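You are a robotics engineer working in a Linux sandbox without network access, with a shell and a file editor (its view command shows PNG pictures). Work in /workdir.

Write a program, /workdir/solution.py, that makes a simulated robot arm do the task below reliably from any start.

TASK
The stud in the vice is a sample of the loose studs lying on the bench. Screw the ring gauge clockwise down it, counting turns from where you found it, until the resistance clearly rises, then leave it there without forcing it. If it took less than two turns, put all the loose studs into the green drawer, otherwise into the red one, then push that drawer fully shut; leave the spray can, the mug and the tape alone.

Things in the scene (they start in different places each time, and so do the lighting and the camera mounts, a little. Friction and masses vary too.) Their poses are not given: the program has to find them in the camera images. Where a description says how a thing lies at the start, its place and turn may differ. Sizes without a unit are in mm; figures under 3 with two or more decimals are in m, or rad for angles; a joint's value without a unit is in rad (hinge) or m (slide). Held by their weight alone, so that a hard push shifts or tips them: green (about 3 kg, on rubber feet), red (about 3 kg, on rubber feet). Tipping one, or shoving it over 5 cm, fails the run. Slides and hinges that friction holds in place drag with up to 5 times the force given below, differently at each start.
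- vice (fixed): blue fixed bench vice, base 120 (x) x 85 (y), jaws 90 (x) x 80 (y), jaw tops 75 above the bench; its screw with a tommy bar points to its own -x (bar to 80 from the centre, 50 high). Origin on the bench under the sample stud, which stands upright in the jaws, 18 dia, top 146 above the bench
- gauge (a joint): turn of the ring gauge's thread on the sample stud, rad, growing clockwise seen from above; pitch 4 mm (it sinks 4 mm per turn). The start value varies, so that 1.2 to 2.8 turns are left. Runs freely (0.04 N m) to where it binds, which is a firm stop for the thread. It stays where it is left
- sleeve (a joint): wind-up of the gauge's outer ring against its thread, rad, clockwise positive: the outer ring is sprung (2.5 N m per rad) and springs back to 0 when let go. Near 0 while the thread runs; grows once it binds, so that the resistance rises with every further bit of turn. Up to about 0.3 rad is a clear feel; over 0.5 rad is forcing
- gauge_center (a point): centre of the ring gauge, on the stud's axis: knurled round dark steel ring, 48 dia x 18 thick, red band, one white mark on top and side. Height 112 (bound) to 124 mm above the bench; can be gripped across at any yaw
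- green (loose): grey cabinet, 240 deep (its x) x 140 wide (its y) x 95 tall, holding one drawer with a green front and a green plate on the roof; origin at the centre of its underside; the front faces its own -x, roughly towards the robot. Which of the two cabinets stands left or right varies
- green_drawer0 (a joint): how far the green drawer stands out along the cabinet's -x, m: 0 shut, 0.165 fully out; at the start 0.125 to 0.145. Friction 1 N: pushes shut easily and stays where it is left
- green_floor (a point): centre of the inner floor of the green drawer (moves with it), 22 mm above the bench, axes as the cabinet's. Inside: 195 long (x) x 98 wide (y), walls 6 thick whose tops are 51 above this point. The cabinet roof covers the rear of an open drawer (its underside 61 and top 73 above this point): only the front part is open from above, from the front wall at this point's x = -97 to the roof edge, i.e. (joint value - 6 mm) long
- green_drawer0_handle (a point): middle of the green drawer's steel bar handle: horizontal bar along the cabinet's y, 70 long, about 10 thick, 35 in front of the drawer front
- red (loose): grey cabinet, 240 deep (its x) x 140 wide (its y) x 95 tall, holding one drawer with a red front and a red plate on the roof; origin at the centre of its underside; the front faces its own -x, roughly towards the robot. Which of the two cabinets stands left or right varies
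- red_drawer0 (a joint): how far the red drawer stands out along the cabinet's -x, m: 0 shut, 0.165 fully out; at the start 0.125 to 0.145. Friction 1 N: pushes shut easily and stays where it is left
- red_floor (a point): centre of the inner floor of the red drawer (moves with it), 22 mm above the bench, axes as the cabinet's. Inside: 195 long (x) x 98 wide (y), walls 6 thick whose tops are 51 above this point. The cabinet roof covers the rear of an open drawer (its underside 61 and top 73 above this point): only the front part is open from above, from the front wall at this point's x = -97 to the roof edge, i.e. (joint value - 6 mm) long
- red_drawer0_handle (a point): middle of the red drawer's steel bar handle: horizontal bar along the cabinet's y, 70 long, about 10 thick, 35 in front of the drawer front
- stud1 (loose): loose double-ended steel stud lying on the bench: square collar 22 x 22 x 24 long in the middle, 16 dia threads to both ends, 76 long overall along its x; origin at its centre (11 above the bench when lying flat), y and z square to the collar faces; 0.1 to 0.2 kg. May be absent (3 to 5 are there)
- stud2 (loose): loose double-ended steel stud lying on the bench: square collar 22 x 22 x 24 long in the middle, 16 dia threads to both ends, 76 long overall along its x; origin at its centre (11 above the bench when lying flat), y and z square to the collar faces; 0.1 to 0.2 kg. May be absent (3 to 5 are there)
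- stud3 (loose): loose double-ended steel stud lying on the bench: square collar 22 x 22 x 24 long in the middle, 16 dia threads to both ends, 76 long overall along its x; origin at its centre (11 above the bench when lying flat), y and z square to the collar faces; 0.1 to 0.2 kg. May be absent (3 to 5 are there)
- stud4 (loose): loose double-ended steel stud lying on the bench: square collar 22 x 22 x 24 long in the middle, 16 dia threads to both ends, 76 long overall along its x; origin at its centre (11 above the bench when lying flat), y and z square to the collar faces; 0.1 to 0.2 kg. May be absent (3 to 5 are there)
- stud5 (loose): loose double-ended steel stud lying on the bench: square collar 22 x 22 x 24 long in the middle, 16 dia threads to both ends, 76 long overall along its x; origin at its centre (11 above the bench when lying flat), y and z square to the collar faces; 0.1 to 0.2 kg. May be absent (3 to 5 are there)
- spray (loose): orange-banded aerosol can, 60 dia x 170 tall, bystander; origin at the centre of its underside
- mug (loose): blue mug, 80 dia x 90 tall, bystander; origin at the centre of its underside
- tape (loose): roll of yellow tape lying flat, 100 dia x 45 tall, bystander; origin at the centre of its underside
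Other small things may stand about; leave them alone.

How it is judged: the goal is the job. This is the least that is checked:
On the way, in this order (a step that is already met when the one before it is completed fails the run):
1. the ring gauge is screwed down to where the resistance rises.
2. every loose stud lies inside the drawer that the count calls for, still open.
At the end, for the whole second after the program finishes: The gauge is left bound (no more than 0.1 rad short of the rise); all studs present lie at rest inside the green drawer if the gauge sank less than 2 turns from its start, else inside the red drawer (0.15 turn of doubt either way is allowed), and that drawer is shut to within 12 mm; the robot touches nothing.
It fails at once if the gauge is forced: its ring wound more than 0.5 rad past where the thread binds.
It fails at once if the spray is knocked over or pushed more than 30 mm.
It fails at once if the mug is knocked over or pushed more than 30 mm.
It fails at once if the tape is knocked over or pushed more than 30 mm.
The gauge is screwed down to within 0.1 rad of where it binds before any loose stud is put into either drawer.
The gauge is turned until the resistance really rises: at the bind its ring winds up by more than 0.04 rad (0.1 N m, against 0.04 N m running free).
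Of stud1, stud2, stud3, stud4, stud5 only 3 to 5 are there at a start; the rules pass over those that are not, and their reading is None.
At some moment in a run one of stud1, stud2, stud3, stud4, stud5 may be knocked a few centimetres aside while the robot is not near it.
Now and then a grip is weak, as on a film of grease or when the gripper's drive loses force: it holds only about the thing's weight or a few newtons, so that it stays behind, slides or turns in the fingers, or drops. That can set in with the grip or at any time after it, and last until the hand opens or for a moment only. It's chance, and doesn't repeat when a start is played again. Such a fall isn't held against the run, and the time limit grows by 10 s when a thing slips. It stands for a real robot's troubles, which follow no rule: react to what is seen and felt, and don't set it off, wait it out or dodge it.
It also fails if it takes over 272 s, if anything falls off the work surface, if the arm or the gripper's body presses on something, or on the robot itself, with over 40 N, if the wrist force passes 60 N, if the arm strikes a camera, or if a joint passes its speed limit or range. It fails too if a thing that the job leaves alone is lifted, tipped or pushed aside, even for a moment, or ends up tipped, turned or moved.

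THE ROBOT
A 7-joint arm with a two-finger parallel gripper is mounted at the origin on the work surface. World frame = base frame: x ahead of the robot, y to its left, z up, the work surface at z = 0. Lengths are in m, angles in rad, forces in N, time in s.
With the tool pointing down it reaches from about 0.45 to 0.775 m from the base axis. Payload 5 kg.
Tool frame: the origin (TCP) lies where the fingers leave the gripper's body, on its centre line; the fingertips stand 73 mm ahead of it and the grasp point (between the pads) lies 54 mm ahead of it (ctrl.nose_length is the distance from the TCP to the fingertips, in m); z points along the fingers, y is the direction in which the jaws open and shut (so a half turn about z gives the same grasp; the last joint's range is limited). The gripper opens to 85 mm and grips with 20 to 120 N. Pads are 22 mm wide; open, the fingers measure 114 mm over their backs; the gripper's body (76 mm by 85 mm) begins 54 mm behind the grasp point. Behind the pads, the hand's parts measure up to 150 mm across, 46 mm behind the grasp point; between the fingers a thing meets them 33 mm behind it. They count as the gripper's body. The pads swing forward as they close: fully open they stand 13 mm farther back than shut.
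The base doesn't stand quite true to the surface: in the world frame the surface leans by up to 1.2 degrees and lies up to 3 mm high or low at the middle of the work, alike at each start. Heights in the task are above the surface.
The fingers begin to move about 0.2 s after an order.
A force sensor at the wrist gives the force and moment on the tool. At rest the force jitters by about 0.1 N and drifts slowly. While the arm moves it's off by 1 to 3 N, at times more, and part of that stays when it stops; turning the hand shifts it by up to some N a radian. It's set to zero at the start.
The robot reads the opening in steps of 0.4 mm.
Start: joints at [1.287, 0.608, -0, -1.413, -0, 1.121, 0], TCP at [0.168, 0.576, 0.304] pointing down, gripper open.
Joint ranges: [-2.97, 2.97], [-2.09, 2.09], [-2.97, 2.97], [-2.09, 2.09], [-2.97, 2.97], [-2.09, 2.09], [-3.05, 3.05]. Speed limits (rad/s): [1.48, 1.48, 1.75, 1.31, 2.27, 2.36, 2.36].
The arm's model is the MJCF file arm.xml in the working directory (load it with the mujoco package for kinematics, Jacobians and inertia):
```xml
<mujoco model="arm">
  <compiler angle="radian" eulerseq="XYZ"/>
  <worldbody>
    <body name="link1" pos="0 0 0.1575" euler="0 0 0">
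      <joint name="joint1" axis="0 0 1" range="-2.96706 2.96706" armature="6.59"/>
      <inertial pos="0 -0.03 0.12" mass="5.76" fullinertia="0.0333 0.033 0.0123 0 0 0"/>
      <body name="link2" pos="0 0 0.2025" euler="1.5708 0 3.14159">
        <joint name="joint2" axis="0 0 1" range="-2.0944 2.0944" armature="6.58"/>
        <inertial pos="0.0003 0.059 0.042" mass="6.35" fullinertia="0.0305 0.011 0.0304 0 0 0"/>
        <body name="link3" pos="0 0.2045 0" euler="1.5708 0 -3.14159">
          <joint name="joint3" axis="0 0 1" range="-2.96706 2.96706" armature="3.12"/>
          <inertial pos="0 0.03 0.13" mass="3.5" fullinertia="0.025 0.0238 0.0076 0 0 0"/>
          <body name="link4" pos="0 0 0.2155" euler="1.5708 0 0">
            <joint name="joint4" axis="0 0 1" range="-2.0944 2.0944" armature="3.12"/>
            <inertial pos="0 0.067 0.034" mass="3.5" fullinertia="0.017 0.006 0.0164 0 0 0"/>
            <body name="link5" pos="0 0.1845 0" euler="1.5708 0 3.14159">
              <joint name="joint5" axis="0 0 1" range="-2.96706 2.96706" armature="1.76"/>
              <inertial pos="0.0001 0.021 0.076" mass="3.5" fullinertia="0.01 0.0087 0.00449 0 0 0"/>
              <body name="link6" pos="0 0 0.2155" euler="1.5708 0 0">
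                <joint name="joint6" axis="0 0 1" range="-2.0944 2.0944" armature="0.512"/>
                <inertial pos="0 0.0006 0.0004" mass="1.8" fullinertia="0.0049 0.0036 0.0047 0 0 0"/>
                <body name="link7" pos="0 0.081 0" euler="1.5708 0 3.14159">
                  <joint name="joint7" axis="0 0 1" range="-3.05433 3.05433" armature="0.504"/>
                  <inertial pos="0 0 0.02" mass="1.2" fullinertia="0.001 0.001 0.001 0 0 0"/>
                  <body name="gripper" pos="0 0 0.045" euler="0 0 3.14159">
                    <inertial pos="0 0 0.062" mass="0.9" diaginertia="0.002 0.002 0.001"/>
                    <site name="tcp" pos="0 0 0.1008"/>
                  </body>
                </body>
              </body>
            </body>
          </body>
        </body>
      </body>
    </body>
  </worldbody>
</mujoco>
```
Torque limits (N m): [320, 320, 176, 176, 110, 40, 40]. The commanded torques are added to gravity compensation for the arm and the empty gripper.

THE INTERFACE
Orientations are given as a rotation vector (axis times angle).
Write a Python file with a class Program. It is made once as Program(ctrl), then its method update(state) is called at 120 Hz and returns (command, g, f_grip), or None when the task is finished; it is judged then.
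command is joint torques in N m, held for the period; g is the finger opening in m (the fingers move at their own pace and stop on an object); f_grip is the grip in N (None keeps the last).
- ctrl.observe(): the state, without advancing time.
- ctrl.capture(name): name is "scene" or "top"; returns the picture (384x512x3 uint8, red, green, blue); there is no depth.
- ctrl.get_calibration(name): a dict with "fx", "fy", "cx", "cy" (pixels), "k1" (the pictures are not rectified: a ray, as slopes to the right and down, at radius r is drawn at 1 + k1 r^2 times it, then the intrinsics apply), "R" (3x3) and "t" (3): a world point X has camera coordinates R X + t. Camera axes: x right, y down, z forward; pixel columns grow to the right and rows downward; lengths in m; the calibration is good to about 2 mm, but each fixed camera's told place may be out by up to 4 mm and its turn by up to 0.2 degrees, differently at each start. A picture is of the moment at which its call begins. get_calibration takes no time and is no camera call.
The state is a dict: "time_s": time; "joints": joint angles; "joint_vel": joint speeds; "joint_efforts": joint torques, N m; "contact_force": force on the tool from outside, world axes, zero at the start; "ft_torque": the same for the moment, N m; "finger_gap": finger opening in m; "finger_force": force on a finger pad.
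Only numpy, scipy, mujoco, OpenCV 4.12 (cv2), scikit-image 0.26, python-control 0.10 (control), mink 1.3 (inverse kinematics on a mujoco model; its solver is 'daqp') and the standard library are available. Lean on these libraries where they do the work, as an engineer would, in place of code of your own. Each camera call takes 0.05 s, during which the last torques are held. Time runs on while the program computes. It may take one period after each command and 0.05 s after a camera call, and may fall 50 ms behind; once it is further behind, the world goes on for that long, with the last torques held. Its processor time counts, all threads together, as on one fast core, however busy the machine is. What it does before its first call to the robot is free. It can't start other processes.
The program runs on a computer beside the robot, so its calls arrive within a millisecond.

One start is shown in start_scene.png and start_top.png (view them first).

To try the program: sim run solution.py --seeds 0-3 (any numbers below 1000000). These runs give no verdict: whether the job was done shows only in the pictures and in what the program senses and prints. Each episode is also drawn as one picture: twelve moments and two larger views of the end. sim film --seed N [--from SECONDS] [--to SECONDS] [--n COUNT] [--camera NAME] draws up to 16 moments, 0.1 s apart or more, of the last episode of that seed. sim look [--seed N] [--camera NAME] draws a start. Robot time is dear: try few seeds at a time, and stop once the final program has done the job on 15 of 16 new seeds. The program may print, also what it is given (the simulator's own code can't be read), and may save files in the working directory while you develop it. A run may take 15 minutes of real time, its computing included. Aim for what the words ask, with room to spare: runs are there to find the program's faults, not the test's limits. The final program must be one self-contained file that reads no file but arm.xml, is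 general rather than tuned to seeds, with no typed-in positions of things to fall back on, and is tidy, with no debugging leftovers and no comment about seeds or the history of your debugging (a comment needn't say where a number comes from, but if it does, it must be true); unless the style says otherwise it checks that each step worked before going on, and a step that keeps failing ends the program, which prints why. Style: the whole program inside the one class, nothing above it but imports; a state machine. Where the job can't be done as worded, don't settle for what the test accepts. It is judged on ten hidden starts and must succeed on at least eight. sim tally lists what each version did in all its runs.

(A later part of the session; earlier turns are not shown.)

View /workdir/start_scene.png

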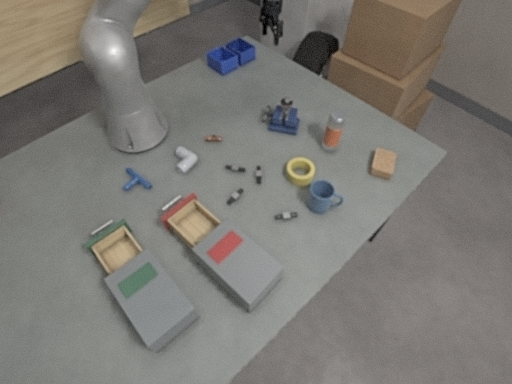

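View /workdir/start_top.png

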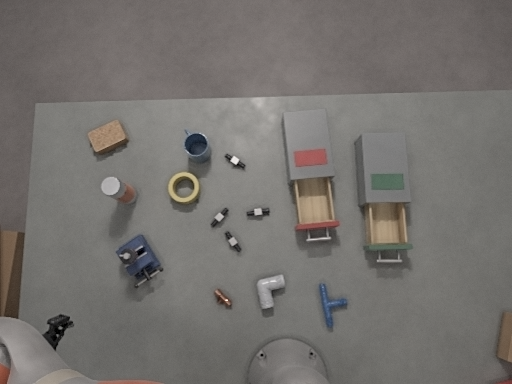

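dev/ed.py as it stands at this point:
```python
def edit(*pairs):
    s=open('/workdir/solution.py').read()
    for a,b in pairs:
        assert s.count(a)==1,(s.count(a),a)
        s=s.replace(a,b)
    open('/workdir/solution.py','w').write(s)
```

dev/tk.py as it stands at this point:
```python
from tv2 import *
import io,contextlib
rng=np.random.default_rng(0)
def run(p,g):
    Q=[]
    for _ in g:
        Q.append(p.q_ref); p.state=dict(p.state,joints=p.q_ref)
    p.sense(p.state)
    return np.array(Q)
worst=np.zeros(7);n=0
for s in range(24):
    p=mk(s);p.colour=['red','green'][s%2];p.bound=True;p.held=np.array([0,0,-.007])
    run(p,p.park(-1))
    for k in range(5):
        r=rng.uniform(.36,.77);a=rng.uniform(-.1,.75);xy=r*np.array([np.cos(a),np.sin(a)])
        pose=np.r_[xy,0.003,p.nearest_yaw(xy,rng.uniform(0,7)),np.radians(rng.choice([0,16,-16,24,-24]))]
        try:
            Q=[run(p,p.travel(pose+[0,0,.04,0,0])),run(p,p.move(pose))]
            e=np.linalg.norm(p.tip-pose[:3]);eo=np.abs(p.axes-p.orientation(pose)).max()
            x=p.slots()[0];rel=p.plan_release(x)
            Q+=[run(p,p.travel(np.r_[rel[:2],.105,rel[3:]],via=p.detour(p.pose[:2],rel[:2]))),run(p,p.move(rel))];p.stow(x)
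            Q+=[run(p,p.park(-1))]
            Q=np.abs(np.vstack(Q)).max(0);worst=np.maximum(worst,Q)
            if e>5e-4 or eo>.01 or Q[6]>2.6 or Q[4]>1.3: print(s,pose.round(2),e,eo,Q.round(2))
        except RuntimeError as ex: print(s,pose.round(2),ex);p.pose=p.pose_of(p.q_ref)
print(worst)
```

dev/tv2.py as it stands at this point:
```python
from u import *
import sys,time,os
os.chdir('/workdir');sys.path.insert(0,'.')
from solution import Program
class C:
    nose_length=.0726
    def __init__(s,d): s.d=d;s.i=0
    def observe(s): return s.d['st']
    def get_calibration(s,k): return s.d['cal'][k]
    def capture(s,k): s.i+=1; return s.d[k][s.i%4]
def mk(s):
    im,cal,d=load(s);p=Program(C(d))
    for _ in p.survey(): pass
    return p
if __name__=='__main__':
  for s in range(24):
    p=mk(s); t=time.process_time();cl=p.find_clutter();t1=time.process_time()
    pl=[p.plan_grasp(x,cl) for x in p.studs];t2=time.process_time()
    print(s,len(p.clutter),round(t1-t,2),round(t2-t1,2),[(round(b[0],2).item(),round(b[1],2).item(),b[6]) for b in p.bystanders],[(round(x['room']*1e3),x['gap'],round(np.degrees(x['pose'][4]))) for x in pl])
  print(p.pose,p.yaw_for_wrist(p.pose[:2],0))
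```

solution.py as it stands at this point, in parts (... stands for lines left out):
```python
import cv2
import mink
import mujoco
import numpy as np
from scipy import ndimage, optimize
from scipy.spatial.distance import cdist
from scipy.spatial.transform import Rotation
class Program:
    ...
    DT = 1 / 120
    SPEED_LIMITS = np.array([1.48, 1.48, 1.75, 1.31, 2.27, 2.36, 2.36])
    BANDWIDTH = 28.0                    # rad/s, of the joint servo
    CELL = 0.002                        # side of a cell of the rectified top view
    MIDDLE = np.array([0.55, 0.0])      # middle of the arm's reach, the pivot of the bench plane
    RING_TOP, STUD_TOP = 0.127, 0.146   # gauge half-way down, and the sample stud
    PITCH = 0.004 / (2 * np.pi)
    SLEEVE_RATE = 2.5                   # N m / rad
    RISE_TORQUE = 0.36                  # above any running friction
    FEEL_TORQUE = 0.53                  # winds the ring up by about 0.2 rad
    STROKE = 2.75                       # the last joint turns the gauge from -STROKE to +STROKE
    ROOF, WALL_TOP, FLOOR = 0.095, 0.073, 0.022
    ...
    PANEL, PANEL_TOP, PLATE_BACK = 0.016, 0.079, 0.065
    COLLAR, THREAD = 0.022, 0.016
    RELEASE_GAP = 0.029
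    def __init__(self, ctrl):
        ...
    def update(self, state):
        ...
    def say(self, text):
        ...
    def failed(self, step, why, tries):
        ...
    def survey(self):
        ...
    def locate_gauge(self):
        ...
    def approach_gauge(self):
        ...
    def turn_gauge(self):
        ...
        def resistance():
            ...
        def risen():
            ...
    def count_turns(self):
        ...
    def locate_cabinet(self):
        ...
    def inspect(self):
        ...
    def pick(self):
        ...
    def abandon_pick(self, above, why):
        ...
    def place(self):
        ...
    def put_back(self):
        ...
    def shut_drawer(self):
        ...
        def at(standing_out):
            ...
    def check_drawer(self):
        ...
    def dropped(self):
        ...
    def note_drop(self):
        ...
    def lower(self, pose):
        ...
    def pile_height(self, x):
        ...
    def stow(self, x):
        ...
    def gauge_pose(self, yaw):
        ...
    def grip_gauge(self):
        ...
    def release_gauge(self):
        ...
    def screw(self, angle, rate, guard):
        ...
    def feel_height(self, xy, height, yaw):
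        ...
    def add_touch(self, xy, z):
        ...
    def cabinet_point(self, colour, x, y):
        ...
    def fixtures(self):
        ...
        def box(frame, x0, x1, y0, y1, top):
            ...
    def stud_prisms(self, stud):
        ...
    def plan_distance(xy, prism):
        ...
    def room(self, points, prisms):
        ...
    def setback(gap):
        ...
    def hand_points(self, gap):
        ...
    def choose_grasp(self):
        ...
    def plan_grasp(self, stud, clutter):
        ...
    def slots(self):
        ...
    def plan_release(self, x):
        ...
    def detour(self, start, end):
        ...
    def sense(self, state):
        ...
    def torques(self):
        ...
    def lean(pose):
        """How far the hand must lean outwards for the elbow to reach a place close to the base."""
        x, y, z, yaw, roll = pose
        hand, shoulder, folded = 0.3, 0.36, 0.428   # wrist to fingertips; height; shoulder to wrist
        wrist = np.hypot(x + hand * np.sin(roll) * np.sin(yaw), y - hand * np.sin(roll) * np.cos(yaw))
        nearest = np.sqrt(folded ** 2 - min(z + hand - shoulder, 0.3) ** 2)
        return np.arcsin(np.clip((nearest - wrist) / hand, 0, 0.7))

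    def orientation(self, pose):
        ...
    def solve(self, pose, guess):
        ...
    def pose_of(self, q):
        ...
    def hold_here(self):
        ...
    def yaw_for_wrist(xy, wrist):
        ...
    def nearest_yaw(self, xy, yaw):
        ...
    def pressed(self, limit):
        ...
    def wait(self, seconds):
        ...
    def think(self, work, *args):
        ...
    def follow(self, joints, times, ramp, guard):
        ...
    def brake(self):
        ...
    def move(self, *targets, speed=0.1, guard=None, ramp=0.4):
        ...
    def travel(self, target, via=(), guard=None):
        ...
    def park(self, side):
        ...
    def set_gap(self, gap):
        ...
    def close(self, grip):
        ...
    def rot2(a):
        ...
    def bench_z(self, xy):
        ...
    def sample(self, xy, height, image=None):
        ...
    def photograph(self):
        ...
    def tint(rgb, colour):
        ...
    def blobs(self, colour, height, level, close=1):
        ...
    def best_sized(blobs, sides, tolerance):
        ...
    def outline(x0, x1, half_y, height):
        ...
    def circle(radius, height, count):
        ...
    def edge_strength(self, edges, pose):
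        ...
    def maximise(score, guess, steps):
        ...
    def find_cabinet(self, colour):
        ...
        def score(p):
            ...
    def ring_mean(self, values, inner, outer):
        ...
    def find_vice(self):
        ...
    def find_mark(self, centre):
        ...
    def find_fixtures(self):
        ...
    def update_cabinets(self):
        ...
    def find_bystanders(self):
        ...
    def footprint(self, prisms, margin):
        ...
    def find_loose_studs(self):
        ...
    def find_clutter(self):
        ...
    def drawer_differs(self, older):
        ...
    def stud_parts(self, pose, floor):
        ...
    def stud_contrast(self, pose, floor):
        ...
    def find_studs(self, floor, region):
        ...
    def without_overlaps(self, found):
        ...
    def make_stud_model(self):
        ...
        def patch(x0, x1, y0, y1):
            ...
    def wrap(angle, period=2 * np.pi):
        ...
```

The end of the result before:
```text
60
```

```bash
cd /workdir/dev; python - <<'E'
from ed import edit
edit(('''How far the hand must lean outwards for the elbow to reach a place close to the base."""''','''How far the hand's top must lean outwards (or inwards, if negative) to reach a pose."""'''),
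('''        hand, shoulder, folded = 0.3, 0.36, 0.428   # wrist to fingertips; height; shoulder to wrist
''','''        hand, shoulder = 0.3, 0.36                  # from wrist to fingertips; the shoulder's height
        spans = np.array([0.428, 0.795])            # usable range from shoulder to wrist
'''),
('''        nearest = np.sqrt(folded ** 2 - min(z + hand - shoulder, 0.3) ** 2)
        return np.arcsin(np.clip((nearest - wrist) / hand, 0, 0.7))''','''        reach = np.sqrt(spans ** 2 - min(z + hand - shoulder, 0.3) ** 2)
        return np.arcsin(np.clip((np.clip(wrist, *reach) - wrist) / hand, -0.7, 0.7))'''))
E
python tk.py | grep -v found; sed -i 's/len(p.clutter)/len(p.studs),p.mark is not None,len(p.bystanders),[round(c[3]*1e3) for c in p.cabinets.values()]/; s/range(24)/range(60)/; s/,\[(round(b\[0\].*p.bystanders\]//' tv2.py; python tv2.py | grep -v found
python - <<'E' >/dev/null
from tv2 import *
T=[]
for s in range(24,60):
    p=mk(s);v=np.ascontiguousarray(p.sample(p.grid,.01)[::-1,::-1]*130)
    def px(xy): return np.c_[(0.638-xy[:,1])/.002,(0.898-xy[:,0])/.002].round().astype(np.int32)
    for b in p.fixtures()+[q for st in p.studs for q in p.stud_prisms(st)[:1]]:
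        if b[5]: cv2.circle(v,tuple(px(np.array([b[:2]]))[0].tolist()),int(b[5]/.002),(255,255,0))
        else: cv2.polylines(v,[px((np.array([[1,1],[1,-1],[-1,-1],[-1,1]])*b[3:5])@p.rot2(b[2]).T+b[:2])],True,(0,255,0) if b[6]<.02 else (0,255,255))
    cv2.putText(v,str(s),(35,40),0,.7,(255,255,0),2);T.append(v[20:320,30:590])
save('a',T[:18],3);save('b',T[18:],3)
E
```

View /workdir/pics/a.png

View /workdir/pics/b.png

```text
[1.13315231 1.45064048 0.36631792 2.07441347 0.65294962 1.76521747
 1.57015974]
0 4 True 3 [140, 129] 0.05 0.03 [(18, 0.046, -8), (50, 0.046, 0), (18, 0.046, 0), (31, 0.046, 0)]
1 5 True 3 [132, 134] 0.05 0.04 [(35, 0.046, 0), (27, 0.046, 0), (13, 0.046, 0), (32, 0.046, 0), (21, 0.046, 0)]
2 4 True 3 [134, 138] 0.05 0.03 [(7, 0.039, 0), (50, 0.046, 0), (24, 0.046, 0), (50, 0.046, 0)]
3 5 True 3 [139, 144] 0.05 0.05 [(9, 0.046, 0), (9, 0.046, 0), (17, 0.046, 0), (43, 0.046, 0), (15, 0.046, 0)]
4 5 True 3 [144, 132] 0.05 0.04 [(10, 0.046, 8), (46, 0.046, 0), (40, 0.046, 0), (12, 0.046, 0), (50, 0.046, 0)]
5 4 True 3 [143, 142] 0.05 0.04 [(46, 0.046, 0), (36, 0.046, 0), (13, 0.046, -8), (28, 0.046, 0)]
6 4 True 3 [143, 141] 0.05 0.03 [(10, 0.046, 0), (19, 0.046, 0), (10, 0.046, 0), (50, 0.046, 0)]
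7 5 True 3 [134, 135] 0.05 0.04 [(12, 0.046, 0), (15, 0.046, 0), (7, 0.033, 24), (23, 0.046, 0), (7, 0.046, 0)]
8 3 True 3 [143, 134] 0.05 0.03 [(31, 0.046, 0), (27, 0.046, 0), (32, 0.046, 0)]
9 4 True 3 [145, 141] 0.05 0.03 [(6, 0.046, 0), (23, 0.046, 0), (23, 0.046, 0), (31, 0.046, 0)]
10 3 True 3 [142, 144] 0.05 0.02 [(44, 0.046, 0), (24, 0.046, 0), (38, 0.046, 0)]
11 3 True 3 [127, 141] 0.05 0.02 [(32, 0.046, 0), (50, 0.046, 0), (37, 0.046, 0)]
12 4 True 3 [130, 133] 0.05 0.03 [(50, 0.046, 0), (50, 0.046, 0), (37, 0.046, 0), (17, 0.046, -8)]
13 4 True 3 [141, 134] 0.05 0.03 [(50, 0.046, 0), (50, 0.046, 0), (25, 0.046, 0), (10, 0.046, -8)]
14 5 True 3 [131, 135] 0.05 0.05 [(25, 0.046, 0), (17, 0.046, 0), (7, 0.046, 0), (15, 0.046, 0), (35, 0.046, 0)]
15 5 True 3 [122, 142] 0.05 0.04 [(44, 0.046, 0), (16, 0.046, 0), (20, 0.046, 0), (10, 0.046, 0), (14, 0.046, 8)]
16 4 True 3 [147, 146] 0.05 0.03 [(28, 0.046, 0), (50, 0.046, 0), (50, 0.046, 0), (6, 0.046, -8)]
17 4 True 3 [142, 127] 0.05 0.03 [(15, 0.046, 0), (28, 0.046, 0), (50, 0.046, 0), (19, 0.046, 0)]
18 5 True 3 [146, 126] 0.05 0.04 [(38, 0.046, 0), (45, 0.046, 0), (20, 0.046, 0), (22, 0.046, 0), (8, 0.046, 0)]
19 4 True 3 [140, 136] 0.05 0.03 [(40, 0.046, 0), (30, 0.046, 0), (16, 0.046, 8), (50, 0.046, 0)]
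20 4 True 3 [128, 144] 0.05 0.03 [(10, 0.046, 0), (13, 0.046, 0), (6, 0.039, -8), (25, 0.046, 0)]
21 4 True 3 [141, 138] 0.05 0.03 [(35, 0.046, 0), (14, 0.046, 0), (50, 0.046, 0), (50, 0.046, 0)]
22 5 True 3 [129, 141] 0.05 0.04 [(25, 0.046, 0), (31, 0.046, 0), (21, 0.046, 0), (47, 0.046, 0), (22, 0.046, 0)]
23 3 True 3 [130, 132] 0.05 0.02 [(32, 0.046, 0), (30, 0.046, 0), (26, 0.046, 0)]
24 3 True 3 [140, 137] 0.04 0.02 [(50, 0.046, 0), (50, 0.046, 0), (23, 0.046, 0)]
25 4 True 3 [126, 134] 0.05 0.03 [(8, 0.046, 0), (14, 0.046, 0), (13, 0.046, 0), (30, 0.046, 0)]
26 3 True 3 [130, 130] 0.05 0.02 [(50, 0.046, 0), (20, 0.046, 0), (37, 0.046, 0)]
27 5 True 3 [130, 130] 0.05 0.05 [(18, 0.046, -8), (27, 0.046, 0), (30, 0.046, 0), (25, 0.046, 0), (19, 0.046, 0)]
28 5 True 2 [143, 132] 0.05 0.04 [(10, 0.046, 0), (6, 0.046, 0), (50, 0.046, 0), (25, 0.046, 0), (10, 0.046, 0)]
29 3 True 3 [138, 128] 0.05 0.02 [(10, 0.046, 8), (50, 0.046, 0), (19, 0.046, 0)]
30 3 True 3 [138, 139] 0.05 0.02 [(50, 0.046, 0), (50, 0.046, 0), (13, 0.046, 0)]
31 4 True 3 [134, 129] 0.05 0.02 [(50, 0.046, 0), (50, 0.046, 0), (50, 0.046, 0), (39, 0.046, 0)]
32 5 False 3 [133, 136] 0.05 0.04 [(50, 0.046, 0), (19, 0.046, 0), (44, 0.046, 0), (29, 0.046, 0), (17, 0.046, 0)]
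33 5 True 3 [126, 141] 0.05 0.04 [(50, 0.046, 0), (50, 0.046, 0), (26, 0.046, 0), (24, 0.046, 0), (7, 0.046, 0)]
34 4 True 2 [141, 143] 0.05 0.03 [(50, 0.046, 0), (50, 0.046, 0), (36, 0.046, 0), (24, 0.046, 0)]
35 3 True 3 [128, 127] 0.05 0.03 [(25, 0.046, 0), (50, 0.046, 0), (9, 0.046, 8)]
36 4 True 3 [129, 129] 0.05 0.03 [(50, 0.046, 0), (19, 0.046, 0), (20, 0.046, 0), (50, 0.046, 0)]
37 5 False 3 [138, 129] 0.05 0.04 [(17, 0.046, 0), (50, 0.046, 0), (32, 0.046, 0), (10, 0.046, 0), (50, 0.046, 0)]
38 5 True 3 [131, 134] 0.05 0.04 [(25, 0.046, 0), (13, 0.046, 0), (37, 0.046, 0), (13, 0.046, 0), (22, 0.046, 0)]
39 3 True 3 [128, 133] 0.05 0.02 [(44, 0.046, 0), (18, 0.046, 0), (6, 0.046, 24)]
40 5 True 3 [127, 131] 0.05 0.04 [(8, 0.046, -16), (19, 0.046, 0), (7, 0.046, 0), (22, 0.046, 0), (42, 0.046, 0)]
41 5 True 3 [135, 144] 0.05 0.04 [(9, 0.046, 8), (7, 0.046, 0), (45, 0.046, 0), (50, 0.046, 0), (13, 0.046, 0)]
42 5 True 2 [132, 129] 0.05 0.04 [(50, 0.046, 0), (50, 0.046, 0), (14, 0.046, 16), (24, 0.046, 0), (7, 0.046, -16)]
43 4 True 3 [133, 125] 0.05 0.03 [(7, 0.039, 0), (19, 0.046, 0), (24, 0.046, 0), (36, 0.046, 0)]
44 3 True 3 [140, 124] 0.05 0.02 [(50, 0.046, 0), (50, 0.046, 0), (50, 0.046, 0)]
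45 3 True 3 [145, 135] 0.05 0.02 [(10, 0.046, 0), (27, 0.046, 0), (40, 0.046, 0)]
46 4 True 3 [139, 140] 0.05 0.04 [(37, 0.046, 0), (50, 0.046, 0), (8, 0.046, 24), (25, 0.046, 0)]
47 3 True 3 [136, 133] 0.05 0.02 [(27, 0.046, 0), (25, 0.046, 0), (6, 0.046, 0)]
48 4 True 3 [128, 132] 0.05 0.04 [(31, 0.046, 0), (12, 0.046, 0), (13, 0.046, 0), (7, 0.046, 0)]
49 4 True 3 [142, 135] 0.05 0.03 [(16, 0.046, 0), (28, 0.046, 0), (11, 0.046, 0), (50, 0.046, 0)]
50 3 True 3 [128, 145] 0.04 0.03 [(19, 0.046, 0), (41, 0.046, 0), (6, 0.046, 0)]
51 4 True 3 [132, 143] 0.05 0.03 [(50, 0.046, 0), (18, 0.046, 0), (13, 0.046, 0), (16, 0.046, 0)]
52 3 True 3 [148, 126] 0.05 0.02 [(43, 0.046, 0), (40, 0.046, 0), (19, 0.046, 0)]
53 3 True 3 [127, 139] 0.05 0.02 [(50, 0.046, 0), (50, 0.046, 0), (31, 0.046, 0)]
54 5 True 3 [142, 134] 0.05 0.04 [(46, 0.046, 0), (14, 0.046, -8), (36, 0.046, 0), (50, 0.046, 0), (15, 0.046, 0)]
55 5 True 3 [127, 146] 0.05 0.05 [(20, 0.046, 0), (19, 0.046, 0), (27, 0.046, 0), (14, 0.046, 0), (25, 0.046, 0)]
56 4 True 3 [143, 146] 0.05 0.03 [(50, 0.046, 0), (41, 0.046, 0), (50, 0.046, 0), (13, 0.046, 0)]
57 4 True 3 [136, 138] 0.05 0.03 [(49, 0.046, 0), (45, 0.046, 0), (50, 0.046, 0), (50, 0.046, 0)]
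58 4 True 3 [130, 137] 0.05 0.03 [(28, 0.046, 0), (10, 0.046, -16), (25, 0.046, 0), (32, 0.046, 0)]
59 3 True 2 [140, 126] 0.05 0.02 [(50, 0.046, 0), (30, 0.046, 0), (33, 0.046, 0)]
[0.16791874 0.57579338 0.23084943 1.28702461 0.        ] 1.2870358293468502
```

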